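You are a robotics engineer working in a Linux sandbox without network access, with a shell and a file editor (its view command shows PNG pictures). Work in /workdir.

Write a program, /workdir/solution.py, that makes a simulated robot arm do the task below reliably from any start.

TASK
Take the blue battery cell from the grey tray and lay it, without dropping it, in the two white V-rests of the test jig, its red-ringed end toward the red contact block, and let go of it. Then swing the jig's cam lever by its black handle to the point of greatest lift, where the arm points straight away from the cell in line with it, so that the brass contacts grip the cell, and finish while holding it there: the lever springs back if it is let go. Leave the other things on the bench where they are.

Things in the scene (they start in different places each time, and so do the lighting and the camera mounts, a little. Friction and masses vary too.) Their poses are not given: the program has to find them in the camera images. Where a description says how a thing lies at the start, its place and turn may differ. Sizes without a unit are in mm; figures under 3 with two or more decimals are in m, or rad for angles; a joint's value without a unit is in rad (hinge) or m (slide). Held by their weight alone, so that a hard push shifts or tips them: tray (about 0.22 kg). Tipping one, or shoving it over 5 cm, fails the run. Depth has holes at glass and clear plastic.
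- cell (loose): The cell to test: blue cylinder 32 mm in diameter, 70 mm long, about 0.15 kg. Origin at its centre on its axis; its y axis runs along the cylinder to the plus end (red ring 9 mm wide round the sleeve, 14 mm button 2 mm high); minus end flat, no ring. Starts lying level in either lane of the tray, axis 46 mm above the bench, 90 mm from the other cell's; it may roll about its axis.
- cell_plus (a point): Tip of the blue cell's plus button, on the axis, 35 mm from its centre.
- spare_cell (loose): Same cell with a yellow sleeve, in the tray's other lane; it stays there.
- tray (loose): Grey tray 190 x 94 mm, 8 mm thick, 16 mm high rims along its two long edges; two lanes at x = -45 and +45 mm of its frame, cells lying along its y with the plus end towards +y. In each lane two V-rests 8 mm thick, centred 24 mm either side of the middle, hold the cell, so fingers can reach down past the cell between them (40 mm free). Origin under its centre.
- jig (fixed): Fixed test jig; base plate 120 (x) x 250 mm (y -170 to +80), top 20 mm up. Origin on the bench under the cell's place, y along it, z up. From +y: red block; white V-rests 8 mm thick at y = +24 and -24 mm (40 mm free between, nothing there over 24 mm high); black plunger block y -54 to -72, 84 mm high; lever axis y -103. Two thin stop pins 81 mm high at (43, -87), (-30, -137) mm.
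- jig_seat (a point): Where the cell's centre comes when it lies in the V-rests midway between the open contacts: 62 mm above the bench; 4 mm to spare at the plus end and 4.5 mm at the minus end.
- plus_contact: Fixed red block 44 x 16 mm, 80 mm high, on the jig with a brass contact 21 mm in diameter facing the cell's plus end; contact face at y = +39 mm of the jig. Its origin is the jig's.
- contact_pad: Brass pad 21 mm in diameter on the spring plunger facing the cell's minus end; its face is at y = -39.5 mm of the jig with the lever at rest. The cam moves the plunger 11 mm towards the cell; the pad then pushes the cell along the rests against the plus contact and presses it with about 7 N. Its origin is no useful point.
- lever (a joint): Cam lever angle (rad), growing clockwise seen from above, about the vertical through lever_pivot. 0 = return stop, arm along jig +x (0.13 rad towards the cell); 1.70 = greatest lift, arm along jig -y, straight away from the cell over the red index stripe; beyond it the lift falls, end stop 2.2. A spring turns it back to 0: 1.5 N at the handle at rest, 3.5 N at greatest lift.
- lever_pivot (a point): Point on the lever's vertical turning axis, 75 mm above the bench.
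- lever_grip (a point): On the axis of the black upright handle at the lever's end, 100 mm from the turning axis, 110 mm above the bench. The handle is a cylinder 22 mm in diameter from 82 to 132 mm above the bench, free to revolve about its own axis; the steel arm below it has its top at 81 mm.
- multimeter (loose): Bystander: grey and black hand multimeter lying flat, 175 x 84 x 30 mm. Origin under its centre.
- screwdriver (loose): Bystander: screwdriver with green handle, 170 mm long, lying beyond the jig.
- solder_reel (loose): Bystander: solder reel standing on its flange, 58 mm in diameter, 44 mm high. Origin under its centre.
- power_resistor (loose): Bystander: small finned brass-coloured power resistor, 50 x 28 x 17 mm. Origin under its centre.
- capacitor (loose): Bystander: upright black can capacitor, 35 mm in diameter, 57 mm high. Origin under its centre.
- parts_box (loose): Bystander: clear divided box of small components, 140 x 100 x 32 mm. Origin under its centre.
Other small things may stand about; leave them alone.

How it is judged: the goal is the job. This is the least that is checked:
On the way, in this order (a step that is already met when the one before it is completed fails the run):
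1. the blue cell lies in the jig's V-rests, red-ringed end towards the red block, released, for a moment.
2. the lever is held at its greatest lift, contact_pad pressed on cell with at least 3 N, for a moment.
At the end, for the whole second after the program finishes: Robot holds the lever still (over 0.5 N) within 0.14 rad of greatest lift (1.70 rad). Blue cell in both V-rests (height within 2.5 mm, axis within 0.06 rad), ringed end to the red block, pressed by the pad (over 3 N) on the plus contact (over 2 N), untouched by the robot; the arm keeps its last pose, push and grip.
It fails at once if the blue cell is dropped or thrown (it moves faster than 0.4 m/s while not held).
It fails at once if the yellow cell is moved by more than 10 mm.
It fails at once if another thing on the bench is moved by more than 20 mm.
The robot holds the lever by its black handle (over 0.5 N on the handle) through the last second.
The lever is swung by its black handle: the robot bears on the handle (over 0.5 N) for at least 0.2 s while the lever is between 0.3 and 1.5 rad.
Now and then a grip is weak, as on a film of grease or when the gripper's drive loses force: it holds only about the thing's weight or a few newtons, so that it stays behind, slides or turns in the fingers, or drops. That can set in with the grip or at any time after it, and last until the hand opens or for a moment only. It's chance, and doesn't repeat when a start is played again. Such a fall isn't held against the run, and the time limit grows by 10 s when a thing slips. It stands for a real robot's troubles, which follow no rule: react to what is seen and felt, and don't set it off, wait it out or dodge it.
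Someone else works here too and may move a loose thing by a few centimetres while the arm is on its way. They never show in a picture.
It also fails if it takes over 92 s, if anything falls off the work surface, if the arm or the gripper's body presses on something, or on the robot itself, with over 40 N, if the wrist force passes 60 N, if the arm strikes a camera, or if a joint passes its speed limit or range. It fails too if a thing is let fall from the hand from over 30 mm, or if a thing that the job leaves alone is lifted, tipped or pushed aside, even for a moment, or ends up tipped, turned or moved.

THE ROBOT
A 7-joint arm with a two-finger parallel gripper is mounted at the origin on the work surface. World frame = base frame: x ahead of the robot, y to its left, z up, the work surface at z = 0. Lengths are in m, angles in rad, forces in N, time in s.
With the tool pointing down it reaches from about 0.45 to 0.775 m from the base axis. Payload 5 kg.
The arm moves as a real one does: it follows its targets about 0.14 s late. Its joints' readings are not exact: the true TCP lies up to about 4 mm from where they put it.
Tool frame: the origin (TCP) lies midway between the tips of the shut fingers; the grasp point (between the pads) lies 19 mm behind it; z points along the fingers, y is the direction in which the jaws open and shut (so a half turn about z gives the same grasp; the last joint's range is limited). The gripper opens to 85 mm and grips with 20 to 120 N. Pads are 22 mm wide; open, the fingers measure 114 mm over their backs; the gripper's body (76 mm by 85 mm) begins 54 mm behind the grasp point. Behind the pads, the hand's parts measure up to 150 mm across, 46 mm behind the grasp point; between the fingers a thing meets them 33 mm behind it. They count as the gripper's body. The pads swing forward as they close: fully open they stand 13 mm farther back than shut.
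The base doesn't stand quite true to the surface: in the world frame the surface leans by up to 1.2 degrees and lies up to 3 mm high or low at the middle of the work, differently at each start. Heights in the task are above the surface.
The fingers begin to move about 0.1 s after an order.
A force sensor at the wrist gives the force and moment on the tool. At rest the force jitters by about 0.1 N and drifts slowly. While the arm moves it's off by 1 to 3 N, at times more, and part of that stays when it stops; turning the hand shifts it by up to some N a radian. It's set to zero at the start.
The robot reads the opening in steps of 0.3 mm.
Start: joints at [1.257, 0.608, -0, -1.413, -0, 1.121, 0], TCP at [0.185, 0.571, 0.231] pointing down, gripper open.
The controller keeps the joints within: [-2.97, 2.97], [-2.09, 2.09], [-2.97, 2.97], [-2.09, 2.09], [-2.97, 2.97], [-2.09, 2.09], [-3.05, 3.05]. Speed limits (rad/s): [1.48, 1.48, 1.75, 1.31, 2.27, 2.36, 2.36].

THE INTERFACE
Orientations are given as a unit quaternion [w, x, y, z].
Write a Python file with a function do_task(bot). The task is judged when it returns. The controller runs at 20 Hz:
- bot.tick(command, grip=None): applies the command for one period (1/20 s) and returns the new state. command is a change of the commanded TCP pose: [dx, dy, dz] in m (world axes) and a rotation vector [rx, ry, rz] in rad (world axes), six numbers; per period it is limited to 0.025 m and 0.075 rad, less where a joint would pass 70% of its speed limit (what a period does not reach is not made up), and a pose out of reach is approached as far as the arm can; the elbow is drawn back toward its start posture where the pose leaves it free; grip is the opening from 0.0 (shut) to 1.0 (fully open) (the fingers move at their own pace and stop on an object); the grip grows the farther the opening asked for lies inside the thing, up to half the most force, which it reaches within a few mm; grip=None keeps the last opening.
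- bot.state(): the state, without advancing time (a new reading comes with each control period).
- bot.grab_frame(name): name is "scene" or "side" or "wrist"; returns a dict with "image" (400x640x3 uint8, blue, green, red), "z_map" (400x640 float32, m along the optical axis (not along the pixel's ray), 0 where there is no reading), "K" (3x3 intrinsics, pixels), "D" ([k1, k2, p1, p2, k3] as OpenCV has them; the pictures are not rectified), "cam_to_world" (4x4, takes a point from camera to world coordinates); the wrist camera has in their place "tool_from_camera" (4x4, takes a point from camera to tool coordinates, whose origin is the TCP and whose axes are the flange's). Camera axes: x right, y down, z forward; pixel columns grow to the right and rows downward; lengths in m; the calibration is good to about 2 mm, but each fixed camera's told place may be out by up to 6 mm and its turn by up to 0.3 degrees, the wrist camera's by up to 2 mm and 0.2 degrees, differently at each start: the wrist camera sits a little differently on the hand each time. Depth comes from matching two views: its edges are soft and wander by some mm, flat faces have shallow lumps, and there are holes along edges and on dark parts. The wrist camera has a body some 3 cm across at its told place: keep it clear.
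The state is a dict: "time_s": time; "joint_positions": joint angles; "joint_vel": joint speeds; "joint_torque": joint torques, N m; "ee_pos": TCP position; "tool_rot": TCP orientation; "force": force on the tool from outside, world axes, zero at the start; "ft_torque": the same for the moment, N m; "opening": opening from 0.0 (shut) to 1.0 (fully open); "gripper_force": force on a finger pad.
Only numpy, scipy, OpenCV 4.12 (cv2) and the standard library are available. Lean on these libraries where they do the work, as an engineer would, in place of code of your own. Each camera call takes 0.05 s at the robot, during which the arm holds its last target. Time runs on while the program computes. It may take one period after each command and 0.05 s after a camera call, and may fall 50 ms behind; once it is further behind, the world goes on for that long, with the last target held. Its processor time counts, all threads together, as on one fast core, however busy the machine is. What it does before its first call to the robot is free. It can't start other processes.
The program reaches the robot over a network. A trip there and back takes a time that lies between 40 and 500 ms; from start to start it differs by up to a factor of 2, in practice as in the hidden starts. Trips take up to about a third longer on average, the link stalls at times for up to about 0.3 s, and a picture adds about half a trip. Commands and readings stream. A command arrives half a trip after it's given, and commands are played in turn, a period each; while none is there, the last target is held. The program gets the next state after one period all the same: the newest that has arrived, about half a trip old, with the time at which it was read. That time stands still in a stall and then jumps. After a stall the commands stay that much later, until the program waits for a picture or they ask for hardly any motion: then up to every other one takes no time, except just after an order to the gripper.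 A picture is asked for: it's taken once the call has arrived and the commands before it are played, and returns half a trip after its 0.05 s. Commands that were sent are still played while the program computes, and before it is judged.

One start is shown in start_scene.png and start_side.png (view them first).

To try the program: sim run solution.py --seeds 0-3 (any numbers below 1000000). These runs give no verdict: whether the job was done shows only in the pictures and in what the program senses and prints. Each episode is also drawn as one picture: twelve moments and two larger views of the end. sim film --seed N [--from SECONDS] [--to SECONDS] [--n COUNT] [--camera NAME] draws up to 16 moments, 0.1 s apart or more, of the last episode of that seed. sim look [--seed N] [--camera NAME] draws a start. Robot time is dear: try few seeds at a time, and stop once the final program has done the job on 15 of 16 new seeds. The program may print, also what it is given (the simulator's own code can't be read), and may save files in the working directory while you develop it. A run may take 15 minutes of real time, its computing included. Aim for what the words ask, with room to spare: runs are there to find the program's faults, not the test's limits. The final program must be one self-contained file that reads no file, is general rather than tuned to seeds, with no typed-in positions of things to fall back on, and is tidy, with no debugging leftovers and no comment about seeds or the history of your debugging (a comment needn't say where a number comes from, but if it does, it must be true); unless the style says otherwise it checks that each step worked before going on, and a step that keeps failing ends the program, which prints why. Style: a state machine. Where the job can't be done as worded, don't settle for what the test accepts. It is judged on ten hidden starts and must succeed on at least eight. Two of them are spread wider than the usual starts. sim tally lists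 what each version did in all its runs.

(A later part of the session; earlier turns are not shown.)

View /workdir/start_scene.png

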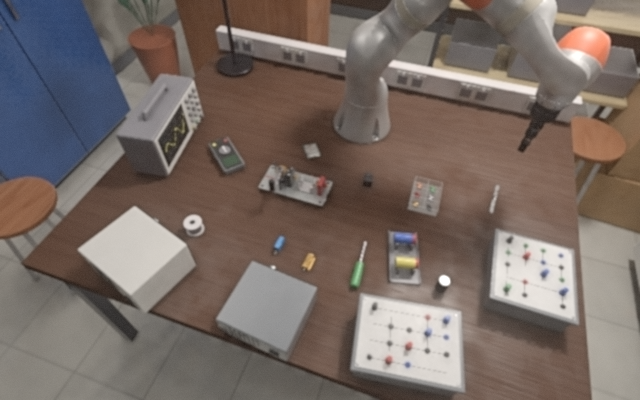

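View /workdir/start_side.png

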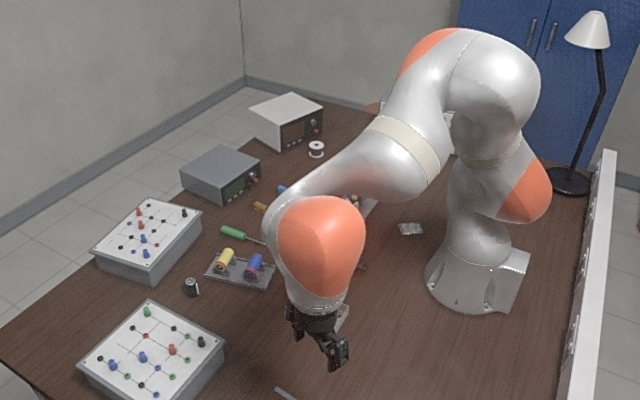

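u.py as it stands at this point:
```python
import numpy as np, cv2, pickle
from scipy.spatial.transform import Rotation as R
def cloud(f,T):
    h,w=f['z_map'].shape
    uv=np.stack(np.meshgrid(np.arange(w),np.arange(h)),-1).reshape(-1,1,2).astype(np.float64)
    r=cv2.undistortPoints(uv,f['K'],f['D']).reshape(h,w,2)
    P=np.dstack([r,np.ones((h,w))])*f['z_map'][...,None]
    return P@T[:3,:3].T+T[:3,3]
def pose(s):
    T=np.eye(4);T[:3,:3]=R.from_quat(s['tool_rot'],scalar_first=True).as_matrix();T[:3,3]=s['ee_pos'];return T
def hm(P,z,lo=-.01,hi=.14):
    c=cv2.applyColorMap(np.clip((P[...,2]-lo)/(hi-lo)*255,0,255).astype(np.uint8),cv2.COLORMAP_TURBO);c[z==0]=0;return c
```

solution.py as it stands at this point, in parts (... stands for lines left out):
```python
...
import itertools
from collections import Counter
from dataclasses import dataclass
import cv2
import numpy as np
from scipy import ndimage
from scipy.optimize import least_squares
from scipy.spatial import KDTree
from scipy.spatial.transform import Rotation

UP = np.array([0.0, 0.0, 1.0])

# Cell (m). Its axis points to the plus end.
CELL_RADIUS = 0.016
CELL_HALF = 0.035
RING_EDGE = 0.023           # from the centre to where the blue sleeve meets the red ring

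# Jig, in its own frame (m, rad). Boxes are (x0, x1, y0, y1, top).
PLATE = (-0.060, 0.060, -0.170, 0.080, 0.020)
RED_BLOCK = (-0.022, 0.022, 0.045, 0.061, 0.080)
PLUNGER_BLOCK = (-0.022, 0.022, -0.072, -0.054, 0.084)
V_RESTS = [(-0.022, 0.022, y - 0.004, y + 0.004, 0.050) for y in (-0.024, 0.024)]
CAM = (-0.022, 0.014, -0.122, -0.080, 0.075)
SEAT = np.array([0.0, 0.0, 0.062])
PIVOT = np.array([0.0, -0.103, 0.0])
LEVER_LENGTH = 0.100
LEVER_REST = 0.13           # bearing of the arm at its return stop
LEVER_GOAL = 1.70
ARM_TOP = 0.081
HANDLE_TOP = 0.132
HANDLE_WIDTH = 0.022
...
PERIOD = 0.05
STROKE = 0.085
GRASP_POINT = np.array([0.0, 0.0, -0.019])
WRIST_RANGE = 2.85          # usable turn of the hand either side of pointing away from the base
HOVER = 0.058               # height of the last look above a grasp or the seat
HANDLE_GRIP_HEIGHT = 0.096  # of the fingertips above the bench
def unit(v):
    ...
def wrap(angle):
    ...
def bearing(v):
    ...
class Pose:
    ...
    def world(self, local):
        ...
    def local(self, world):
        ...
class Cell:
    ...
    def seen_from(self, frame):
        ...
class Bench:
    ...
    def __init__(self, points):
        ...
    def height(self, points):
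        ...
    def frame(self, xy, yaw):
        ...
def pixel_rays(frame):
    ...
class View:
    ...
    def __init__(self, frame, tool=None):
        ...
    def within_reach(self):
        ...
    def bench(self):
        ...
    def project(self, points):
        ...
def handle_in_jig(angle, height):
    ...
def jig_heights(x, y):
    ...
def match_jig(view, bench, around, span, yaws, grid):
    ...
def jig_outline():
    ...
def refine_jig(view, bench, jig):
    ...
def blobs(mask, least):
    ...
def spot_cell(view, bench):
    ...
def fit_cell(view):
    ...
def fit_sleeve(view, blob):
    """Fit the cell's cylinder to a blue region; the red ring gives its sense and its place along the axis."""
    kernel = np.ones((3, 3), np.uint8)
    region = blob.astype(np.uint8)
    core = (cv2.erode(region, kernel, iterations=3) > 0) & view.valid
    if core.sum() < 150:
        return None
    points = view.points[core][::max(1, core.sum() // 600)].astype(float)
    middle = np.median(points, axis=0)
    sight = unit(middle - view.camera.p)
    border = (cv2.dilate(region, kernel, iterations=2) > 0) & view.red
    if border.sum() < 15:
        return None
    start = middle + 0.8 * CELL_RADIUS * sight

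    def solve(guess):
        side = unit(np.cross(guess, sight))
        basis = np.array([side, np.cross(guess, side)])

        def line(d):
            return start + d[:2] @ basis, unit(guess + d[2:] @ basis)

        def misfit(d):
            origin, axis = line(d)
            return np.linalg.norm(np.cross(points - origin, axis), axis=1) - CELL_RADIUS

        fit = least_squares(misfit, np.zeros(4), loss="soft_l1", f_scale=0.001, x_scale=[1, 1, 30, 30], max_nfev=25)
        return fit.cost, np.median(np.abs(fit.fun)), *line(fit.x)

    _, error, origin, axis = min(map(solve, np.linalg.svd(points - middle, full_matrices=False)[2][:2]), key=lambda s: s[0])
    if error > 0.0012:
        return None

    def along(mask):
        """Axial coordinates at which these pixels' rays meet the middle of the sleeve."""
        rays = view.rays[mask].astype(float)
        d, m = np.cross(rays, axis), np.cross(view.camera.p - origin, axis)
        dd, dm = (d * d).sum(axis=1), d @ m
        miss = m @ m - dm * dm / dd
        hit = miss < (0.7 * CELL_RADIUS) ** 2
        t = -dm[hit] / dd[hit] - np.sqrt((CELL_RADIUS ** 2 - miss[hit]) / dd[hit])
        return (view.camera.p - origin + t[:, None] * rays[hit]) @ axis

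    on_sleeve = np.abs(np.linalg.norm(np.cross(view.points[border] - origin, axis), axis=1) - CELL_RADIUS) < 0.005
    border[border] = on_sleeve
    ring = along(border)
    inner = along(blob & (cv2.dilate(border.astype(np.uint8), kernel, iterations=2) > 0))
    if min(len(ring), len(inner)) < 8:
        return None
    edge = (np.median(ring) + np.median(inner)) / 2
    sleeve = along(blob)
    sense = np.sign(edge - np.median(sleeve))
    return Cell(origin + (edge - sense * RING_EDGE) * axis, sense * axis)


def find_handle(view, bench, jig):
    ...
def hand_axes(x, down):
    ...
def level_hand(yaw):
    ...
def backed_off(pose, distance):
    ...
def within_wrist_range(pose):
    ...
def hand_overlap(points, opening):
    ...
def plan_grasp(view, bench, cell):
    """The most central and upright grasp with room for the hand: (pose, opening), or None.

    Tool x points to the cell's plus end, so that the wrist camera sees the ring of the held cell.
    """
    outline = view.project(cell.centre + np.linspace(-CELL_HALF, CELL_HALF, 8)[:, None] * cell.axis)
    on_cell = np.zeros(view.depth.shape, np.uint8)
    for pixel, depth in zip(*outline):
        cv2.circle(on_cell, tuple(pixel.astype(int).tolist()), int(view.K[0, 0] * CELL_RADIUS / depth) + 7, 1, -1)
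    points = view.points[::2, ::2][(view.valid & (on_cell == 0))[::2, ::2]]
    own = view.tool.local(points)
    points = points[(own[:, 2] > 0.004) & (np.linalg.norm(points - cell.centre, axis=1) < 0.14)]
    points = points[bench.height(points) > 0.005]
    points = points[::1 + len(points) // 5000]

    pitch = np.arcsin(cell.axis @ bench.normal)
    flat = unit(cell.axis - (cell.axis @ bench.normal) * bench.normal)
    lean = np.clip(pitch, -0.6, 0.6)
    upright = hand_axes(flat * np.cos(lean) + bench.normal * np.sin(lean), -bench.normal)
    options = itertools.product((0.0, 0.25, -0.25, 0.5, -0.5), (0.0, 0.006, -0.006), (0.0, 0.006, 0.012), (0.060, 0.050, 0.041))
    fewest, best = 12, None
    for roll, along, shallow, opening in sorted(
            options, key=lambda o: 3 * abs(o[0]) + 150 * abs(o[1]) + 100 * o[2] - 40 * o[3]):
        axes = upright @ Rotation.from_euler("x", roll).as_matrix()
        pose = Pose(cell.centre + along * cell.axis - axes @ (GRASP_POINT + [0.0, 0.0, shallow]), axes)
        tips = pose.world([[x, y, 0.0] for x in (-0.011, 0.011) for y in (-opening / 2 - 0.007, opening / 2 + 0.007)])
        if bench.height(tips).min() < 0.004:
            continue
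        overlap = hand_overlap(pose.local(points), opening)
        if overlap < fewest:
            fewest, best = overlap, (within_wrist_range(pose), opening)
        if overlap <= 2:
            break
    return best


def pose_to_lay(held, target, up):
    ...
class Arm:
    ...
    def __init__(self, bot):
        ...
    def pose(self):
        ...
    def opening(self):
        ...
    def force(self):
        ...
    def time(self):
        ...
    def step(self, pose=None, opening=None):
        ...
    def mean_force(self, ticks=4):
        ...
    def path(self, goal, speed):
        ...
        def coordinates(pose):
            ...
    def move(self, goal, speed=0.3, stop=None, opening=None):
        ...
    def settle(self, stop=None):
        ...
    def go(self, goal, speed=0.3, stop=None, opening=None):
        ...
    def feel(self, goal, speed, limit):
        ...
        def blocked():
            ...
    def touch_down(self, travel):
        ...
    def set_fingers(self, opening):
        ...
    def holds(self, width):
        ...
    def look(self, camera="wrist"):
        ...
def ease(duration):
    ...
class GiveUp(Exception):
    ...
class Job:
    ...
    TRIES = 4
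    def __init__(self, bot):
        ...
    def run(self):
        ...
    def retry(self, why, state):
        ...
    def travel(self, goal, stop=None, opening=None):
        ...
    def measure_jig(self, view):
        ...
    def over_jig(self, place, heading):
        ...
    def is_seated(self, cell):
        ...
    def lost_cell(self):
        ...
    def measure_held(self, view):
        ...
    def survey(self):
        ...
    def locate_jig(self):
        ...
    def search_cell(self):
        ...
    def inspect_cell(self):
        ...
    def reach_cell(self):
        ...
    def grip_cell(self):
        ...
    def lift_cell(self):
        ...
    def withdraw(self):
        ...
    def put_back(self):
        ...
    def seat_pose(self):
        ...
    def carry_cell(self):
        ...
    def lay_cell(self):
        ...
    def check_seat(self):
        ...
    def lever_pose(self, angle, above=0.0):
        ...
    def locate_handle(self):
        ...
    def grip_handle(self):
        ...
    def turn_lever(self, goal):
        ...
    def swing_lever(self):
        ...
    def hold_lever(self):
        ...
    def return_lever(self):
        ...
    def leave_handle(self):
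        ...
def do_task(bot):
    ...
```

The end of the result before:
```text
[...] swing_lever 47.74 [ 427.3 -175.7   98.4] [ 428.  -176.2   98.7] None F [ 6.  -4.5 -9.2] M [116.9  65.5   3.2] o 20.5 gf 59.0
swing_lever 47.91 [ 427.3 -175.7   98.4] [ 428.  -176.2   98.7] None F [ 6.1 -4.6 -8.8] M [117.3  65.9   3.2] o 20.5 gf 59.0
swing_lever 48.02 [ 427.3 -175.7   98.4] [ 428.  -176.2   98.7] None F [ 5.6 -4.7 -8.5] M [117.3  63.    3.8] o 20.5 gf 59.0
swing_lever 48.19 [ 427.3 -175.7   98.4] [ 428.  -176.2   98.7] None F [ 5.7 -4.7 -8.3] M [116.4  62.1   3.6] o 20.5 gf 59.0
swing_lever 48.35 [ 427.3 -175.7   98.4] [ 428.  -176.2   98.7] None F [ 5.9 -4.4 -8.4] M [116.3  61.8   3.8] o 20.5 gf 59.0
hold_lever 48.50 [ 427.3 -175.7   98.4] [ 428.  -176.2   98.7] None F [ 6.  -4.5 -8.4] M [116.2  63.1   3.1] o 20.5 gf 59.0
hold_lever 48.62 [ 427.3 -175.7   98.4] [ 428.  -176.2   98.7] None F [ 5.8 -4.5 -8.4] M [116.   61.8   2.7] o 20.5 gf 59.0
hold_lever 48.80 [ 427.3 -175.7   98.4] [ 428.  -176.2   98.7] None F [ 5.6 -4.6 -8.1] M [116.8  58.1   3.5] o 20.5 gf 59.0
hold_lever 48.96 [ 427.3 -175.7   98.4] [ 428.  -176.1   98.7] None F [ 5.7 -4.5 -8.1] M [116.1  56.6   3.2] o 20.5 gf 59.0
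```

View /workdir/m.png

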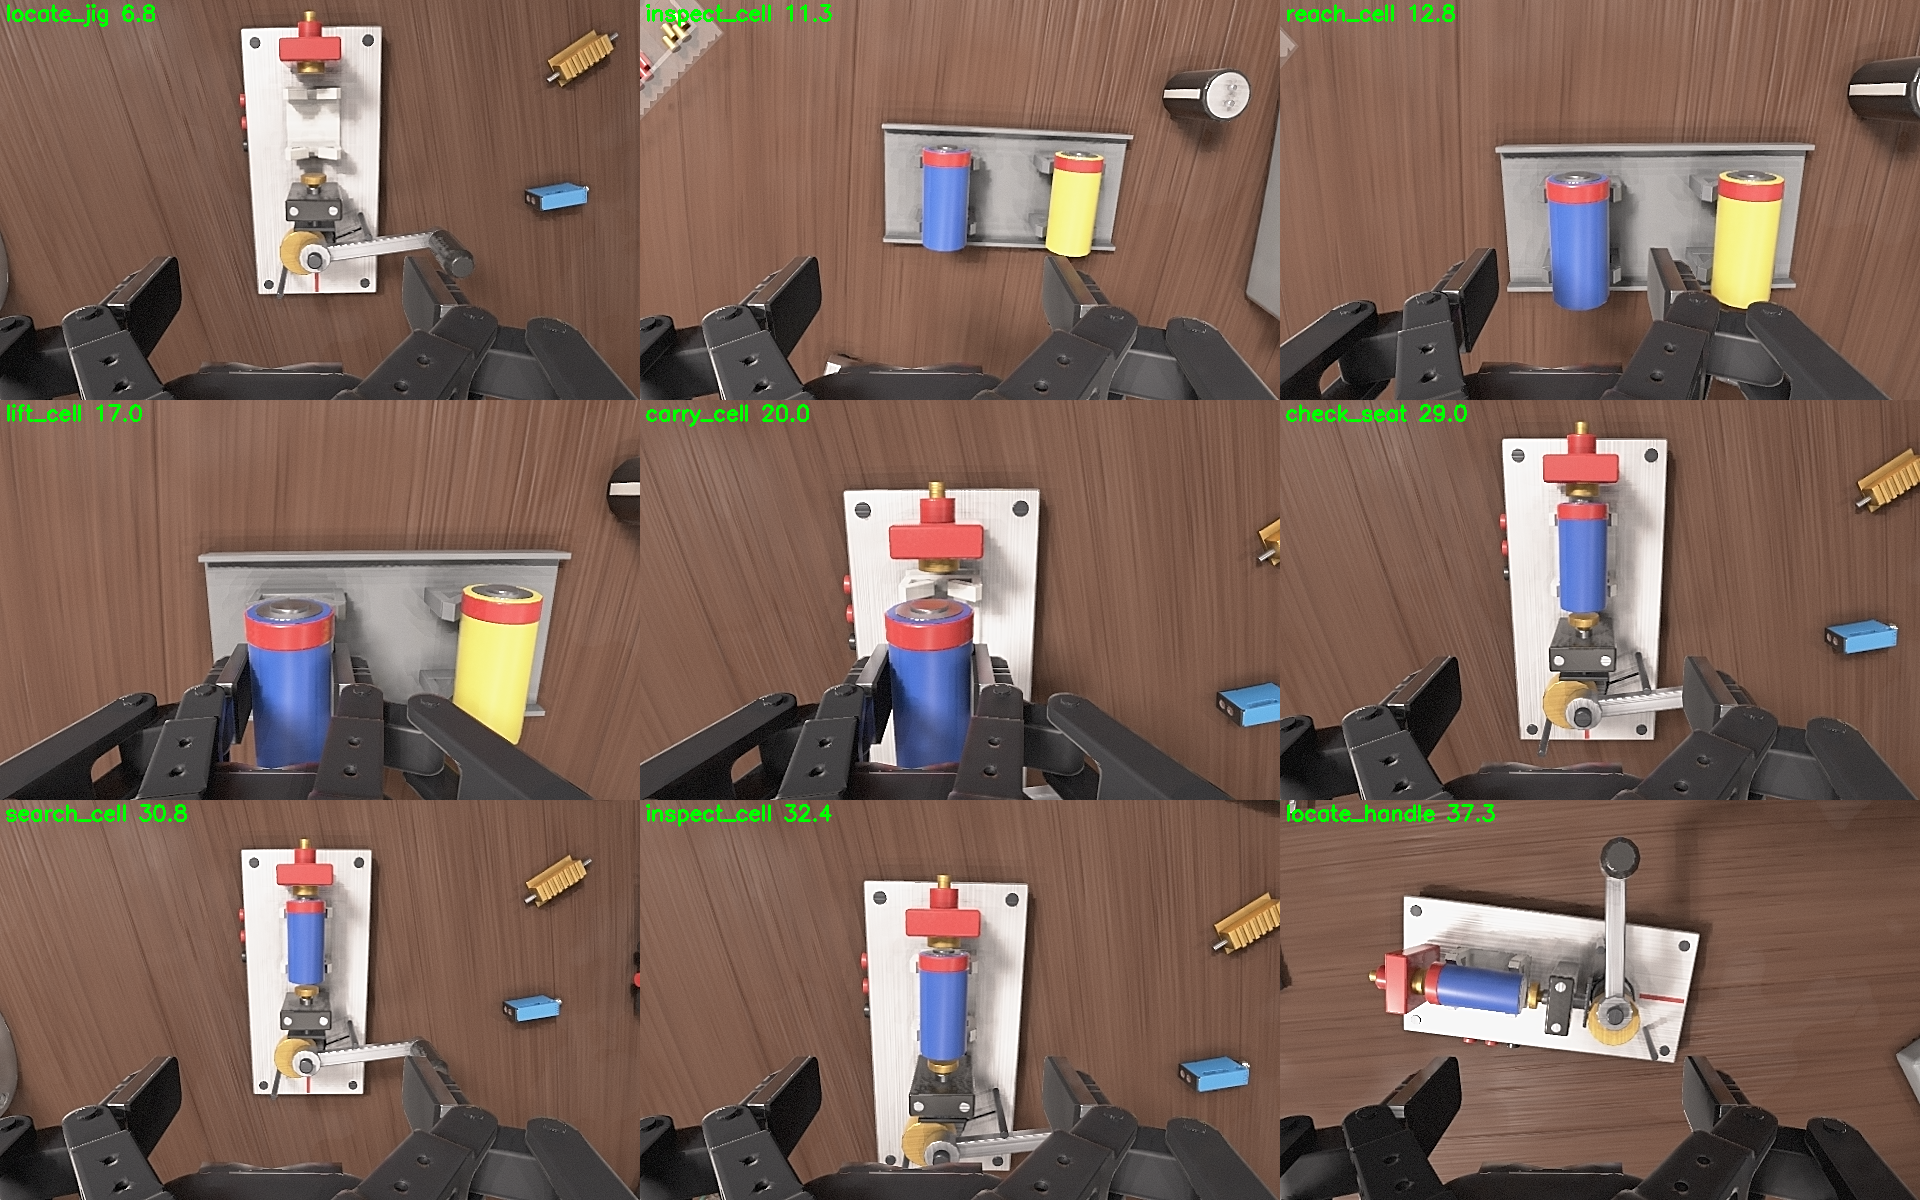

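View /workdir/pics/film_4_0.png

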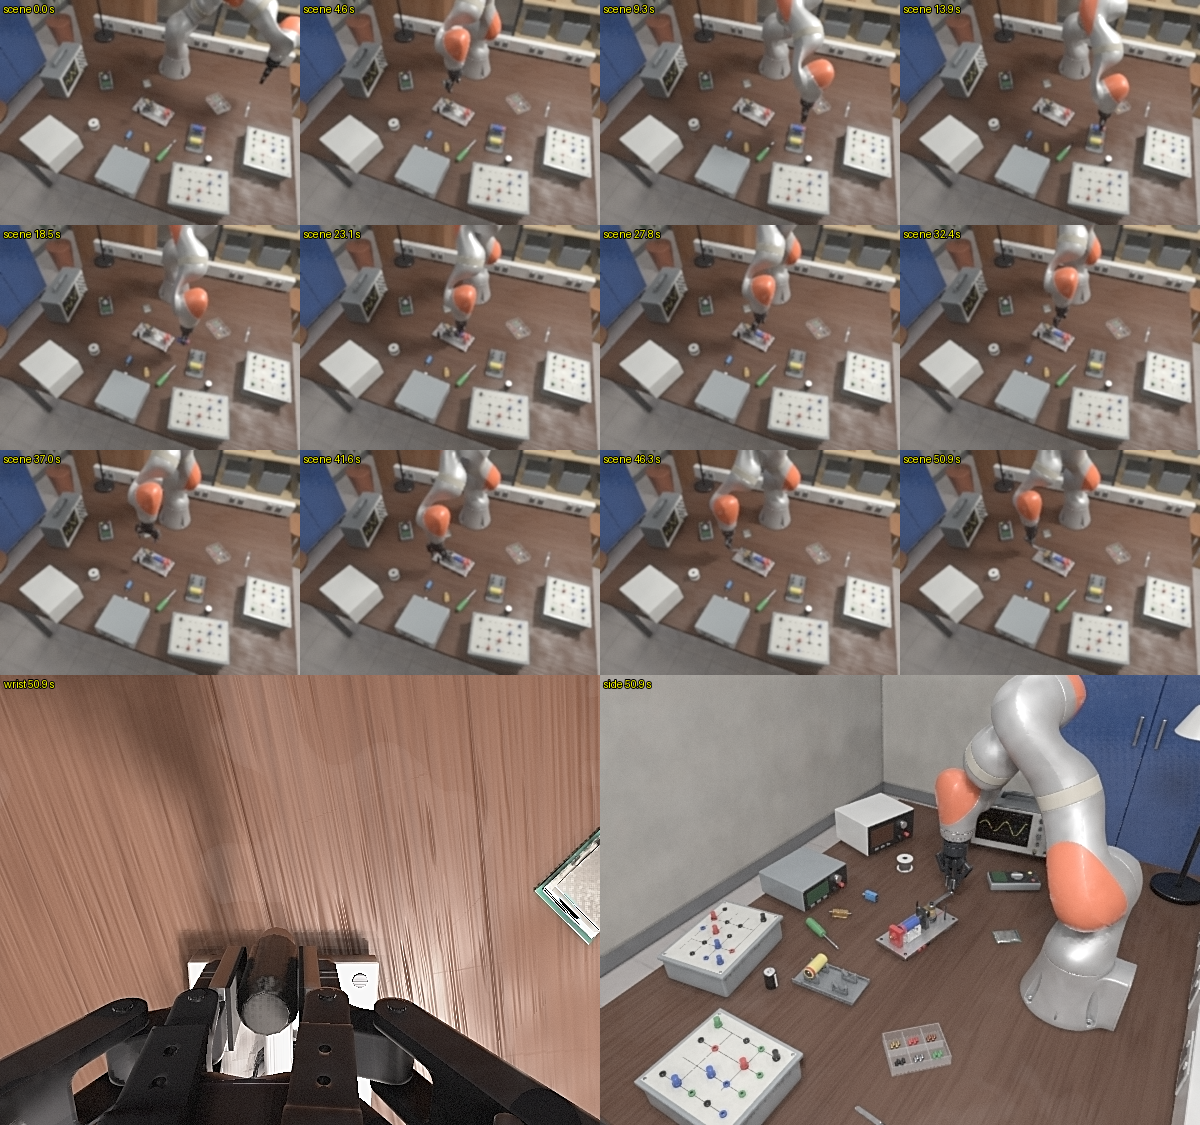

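```bash
cd /workdir; cat > a3.py <<'E'
from u import *
import sys,solution as S
from solution import *
np.set_printoptions(precision=4,suppress=True,linewidth=200)
def mk(f):
    if f['name']!='wrist': return View(f)
    T=pose(f['s']);return View(f,Pose(T[:3,3],T[:3,:3]))
def trace(fn,*a):
    loc={}
    def tr(fr,ev,arg):
        if fr.f_code is fn.__code__:
            if ev=='return': loc.update(fr.f_locals,line=fr.f_lineno)
            return tr
    sys.settrace(tr); r=fn(*a); sys.settrace(None); return r,loc
if __name__=='__main__':
    fr,log=pickle.load(open('d/r_14989.pkl','rb'))
    for f in fr[2:-2]:
        v=mk(f);r,l=trace(fit_sleeve,v,blobs(v.blue,400)[0]);print(f['st'],r,l['line'],l.get('error'),l.get('axis'),len(l.get('ring',[])))
    v=mk(fr[2]);c=fit_cell(v);r,l=trace(plan_grasp,v,v.bench(),c)
    ax=l['upright'];p=Pose(c.centre-ax@GRASP_POINT,ax).local(l['points'])
    x,y,z=abs(p[:,0]),abs(p[:,1]),p[:,2];print(p[(x<.014)&(y>.016)&(y<.043)&(z<.003)]*1e3)
    v=mk(fr[6]);a=v.image.copy();a[v.blue]=(255,255,0);a[v.red]=(255,0,255)
    cv2.imwrite('m.png',cv2.resize(np.hstack([v.image[:260,220:380],a[:260,220:380],hm(v.points,v.depth,.04,.09)[:260,220:380]]),None,fx=4,fy=4,interpolation=0))
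E
python3 a3.py
```

View /workdir/m.png

```text
inspect_cell Cell(centre=array([0.521 , 0.2857, 0.0523]), axis=array([-0.0509,  0.9987,  0.0098])) 318 0.00043023782570717276 [ 0.0509 -0.9987 -0.0098] 32
reach_cell Cell(centre=array([0.5209, 0.2853, 0.052 ]), axis=array([-0.0546,  0.9985,  0.0104])) 318 0.00039339529899245357 [-0.0546  0.9985  0.0104] 38
lift_cell Cell(centre=array([0.5208, 0.2852, 0.0763]), axis=array([-0.0602,  0.9981,  0.0115])) 318 0.000371661021693951 [-0.0602  0.9981  0.0115] 61
carry_cell Cell(centre=array([0.4714, 0.0233, 0.1249]), axis=array([0.2192, 0.9757, 0.007 ])) 318 0.0003636274552234822 [-0.2192 -0.9757 -0.007 ] 60
check_seat None 278 None None 0
search_cell Cell(centre=array([0.4713, 0.0244, 0.0659]), axis=array([0.2047, 0.9787, 0.0148])) 318 0.00045119979040650175 [0.2047 0.9787 0.0148] 27
[]
```

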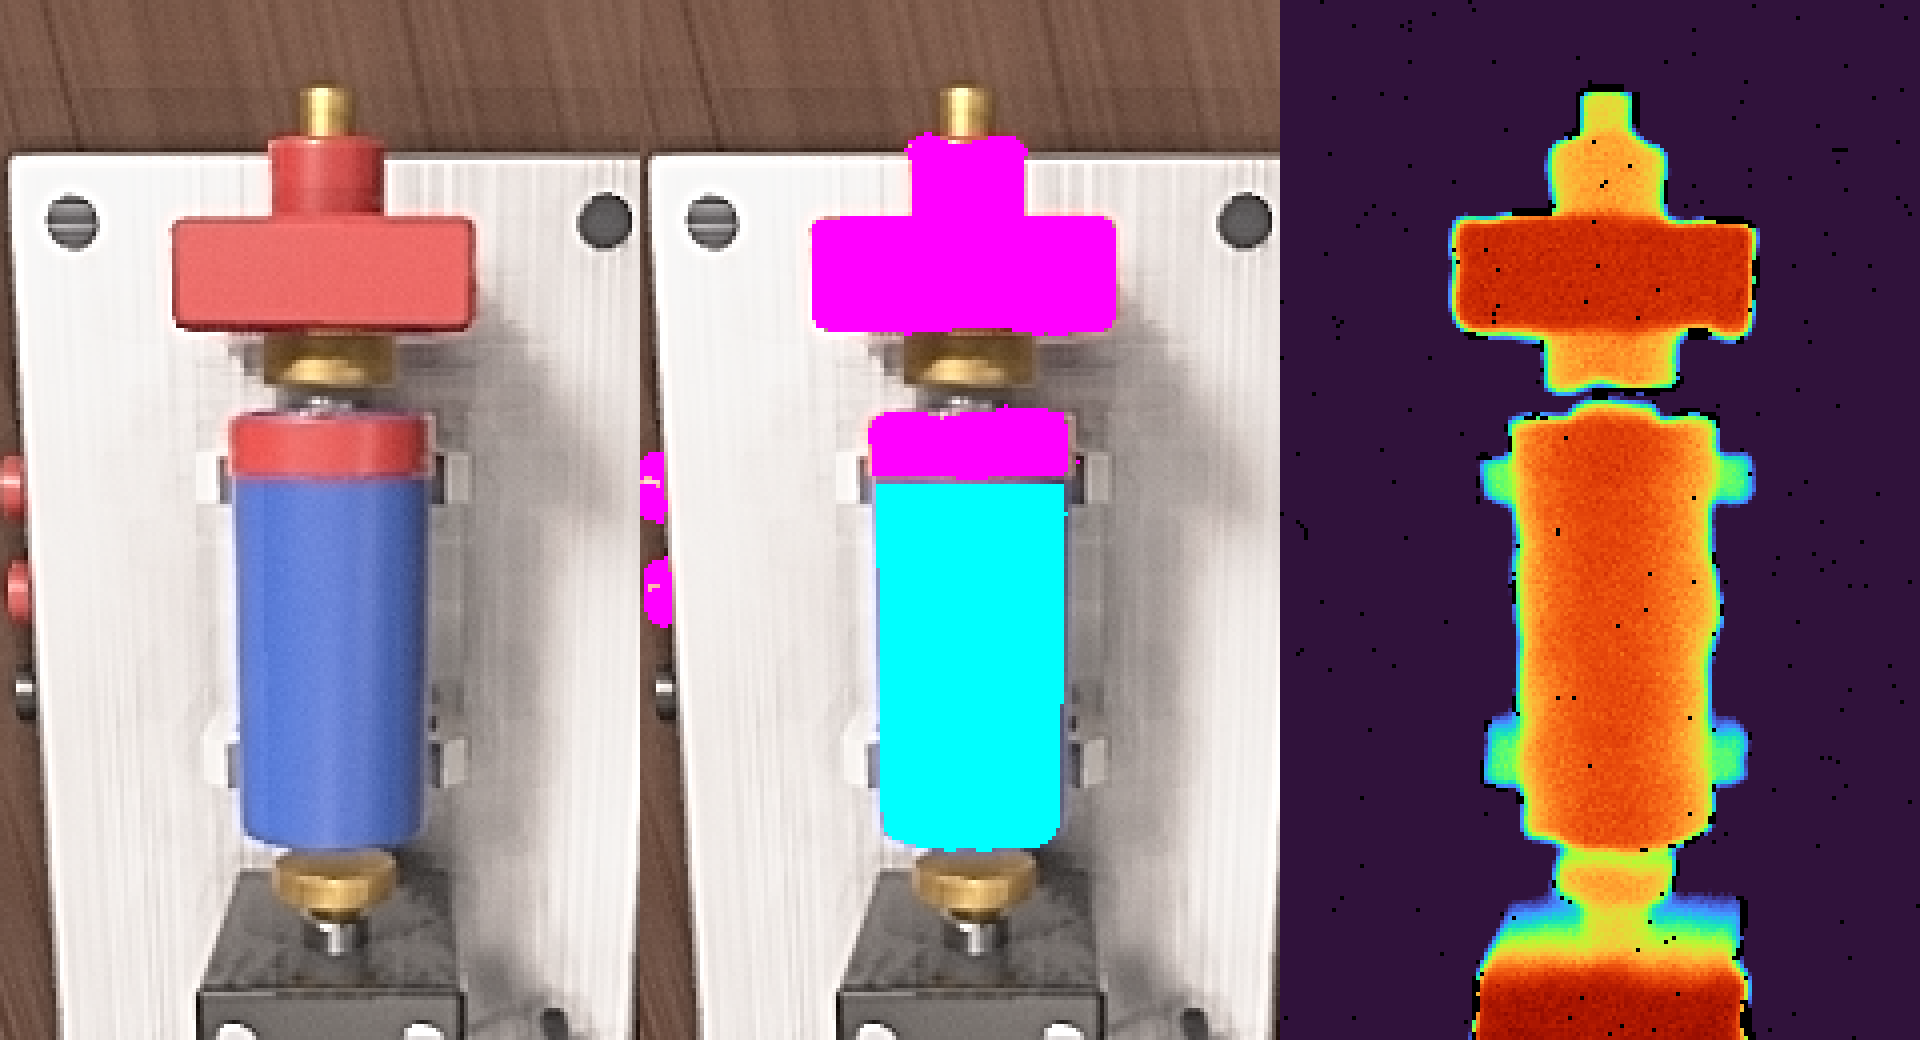

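```bash
cd /workdir; python3 - <<'E'
s=open('solution.py').read()
def rep(a,b,n=1):
    global s
    assert s.count(a)==n,(a,s.count(a)); s=s.replace(a,b)
rep("cv2.dilate(region, kernel, iterations=2)","cv2.dilate(region, kernel, iterations=5)")
rep("cv2.dilate(border.astype(np.uint8), kernel, iterations=2)","cv2.dilate(border.astype(np.uint8), kernel, iterations=5)")
rep('''    if error > 0.0012:
        return None
''','''    if error > 0.0012:
        return None
    origin = origin - SLEEVE_DEPTH_BIAS * sight
''')
rep('''meets the red ring
''','''meets the red ring
SLEEVE_DEPTH_BIAS = 0.001   # the depth camera reads the round sleeve this much too far away
''')
rep('''    on_cell = np.zeros(view.depth.shape, np.uint8)
    for pixel, depth in zip(*outline):
        cv2.circle(on_cell, tuple(pixel.astype(int).tolist()), int(view.K[0, 0] * CELL_RADIUS / depth) + 7, 1, -1)
    points = view.points[::2, ::2][(view.valid & (on_cell == 0))[::2, ::2]]
    own = view.tool.local(points)
    points = points[(own[:, 2] > 0.004) & (np.linalg.norm(points - cell.centre, axis=1) < 0.14)]
    points = points[bench.height(points) > 0.005]
''','''    # Leave out the hand and the cell, each with the fringe of false depths round it.
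    hand = view.valid & (view.tool.local(view.points)[..., 2] < 0.004)
    ignore = cv2.dilate(hand.astype(np.uint8), np.ones((21, 21), np.uint8))
    for pixel, depth in zip(*outline):
        cv2.circle(ignore, tuple(pixel.astype(int).tolist()), int(view.K[0, 0] * CELL_RADIUS / depth) + 7, 1, -1)
    points = view.points[::2, ::2][(view.valid & (ignore == 0))[::2, ::2]]
    points = points[(bench.height(points) > 0.005) & (np.linalg.norm(points - cell.centre, axis=1) < 0.14)]
''')
open('solution.py','w').write(s)
E
cat >> a3.py <<'E'
    print({k:l[k] for k in('roll','along','shallow','opening','overlap')})
    v=mk(fr[9]);print(fr[9]['st'],fit_cell(v).seen_from(refine_jig(v,v.bench(),v.bench().frame([.4714,.0234],-.222))))
E
python3 a3.py
cat > x1.py <<'E'
def _extra(j):
    def grip_cell():
        a=j.arm
        for o in (.034,.033,.032,.0315,.031,.0305,.030,.029,.028,.026,.030,.031):
            a.step(opening=o); f=a.mean_force(20); print(o,'%.1f %.1f'%(a.opening*1e3,a.state['gripper_force']),f)
    j.grip_cell=grip_cell
E
cat solution.py hook.py x1.py > dev.py; sim run dev.py --seeds 4
```

```text
inspect_cell Cell(centre=array([0.521 , 0.2858, 0.0533]), axis=array([-0.0509,  0.9987,  0.0098])) 320 0.00043023782570717276 [ 0.0509 -0.9987 -0.0098] 136
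reach_cell Cell(centre=array([0.5209, 0.2856, 0.0529]), axis=array([-0.0546,  0.9985,  0.0104])) 320 0.00039339529899245357 [-0.0546  0.9985  0.0104] 184
lift_cell Cell(centre=array([0.5209, 0.2856, 0.0771]), axis=array([-0.0602,  0.9981,  0.0115])) 320 0.000371661021693951 [-0.0602  0.9981  0.0115] 276
carry_cell Cell(centre=array([0.4715, 0.0236, 0.1257]), axis=array([0.2192, 0.9757, 0.007 ])) 320 0.0003636274552234822 [-0.2192 -0.9757 -0.007 ] 275
check_seat Cell(centre=array([0.4717, 0.0239, 0.0665]), axis=array([0.2175, 0.9759, 0.0143])) 320 0.0004580206034509194 [0.2175 0.9759 0.0143] 116
search_cell Cell(centre=array([0.4713, 0.0242, 0.0669]), axis=array([0.2047, 0.9787, 0.0148])) 320 0.00045119979040650175 [0.2047 0.9787 0.0148] 108
[]
{'roll': 0.0, 'along': 0.0, 'shallow': 0.0, 'opening': 0.06, 'overlap': np.int64(0)}
locate_handle Cell(centre=array([-0.0001,  0.0008,  0.0618]), axis=array([-0.0062,  1.    ,  0.0009]))
seed 4: ran (30.74 s, 0.31 s of it while the program computed)
  peaks (forces smoothed over 0.04 s; joint_speed as a share of its limit): {'wrist_N': 7.23, 'joint_speed': 0.36}
  printed:
      0.0 s  survey
          match 0.84 [0.526 0.024 0.005] -0.24
      0.3 s  locate_jig
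          match 0.77 [0.529 0.024 0.   ] -0.19
          jig True [527.4  23.5  62.1] -0.192
      7.1 s  search_cell
      9.4 s  inspect_cell
          cell in jig [-92.3 250.4  46.4] [0.428 0.904 0.007]
     12.2 s  reach_cell
     16.3 s  grip_cell
    0.034 34.1 0.0 [-0.3261  0.1555  0.0526]
    0.033 32.9 0.1 [-0.0726  0.1011  0.076 ]
    0.032 32.0 0.5 [ 0.3236 -0.3486  0.4555]
    0.0315 31.7 5.7 [ 0.526  -0.8943  1.2842]
    0.031 31.4 15.6 [ 0.5695 -1.4992  2.3749]
    0.0305 31.1 26.3 [ 0.3214 -1.5945  3.4425]
    0.03 30.8 37.6 [ 0.022  -1.7451  4.5781]
    0.029 30.3 58.6 [-0.3354 -1.9425  6.3117]
    0.028 30.3 58.6 [-0.4918 -1.9806  6.9262]
    0.026 30.3 58.6 [-0.5028 -1.9772  6.9264]
    0.03 30.3 58.6 [-0.4952 -1.9835  6.8935]
    0.031 31.1 24.3 [ 0.2207 -1.4765  4.4128]
    peaks {'locate_jig': 2.1, 'search_cell': 1.4, 'inspect_cell': 2.9, 'reach_cell': 2.0, 'grip_cell': 7.5} give [0. 0.] end F [-0.7321  1.1487 -3.5638] 0.031143442622950816 24.299254417419434
    maxq [1.26 0.85 0.1  1.69 0.05 1.12 1.4 ]
    tag 14989
seed 4 drawn, picture: /workdir/pics/film_5_4.png
1 run
```

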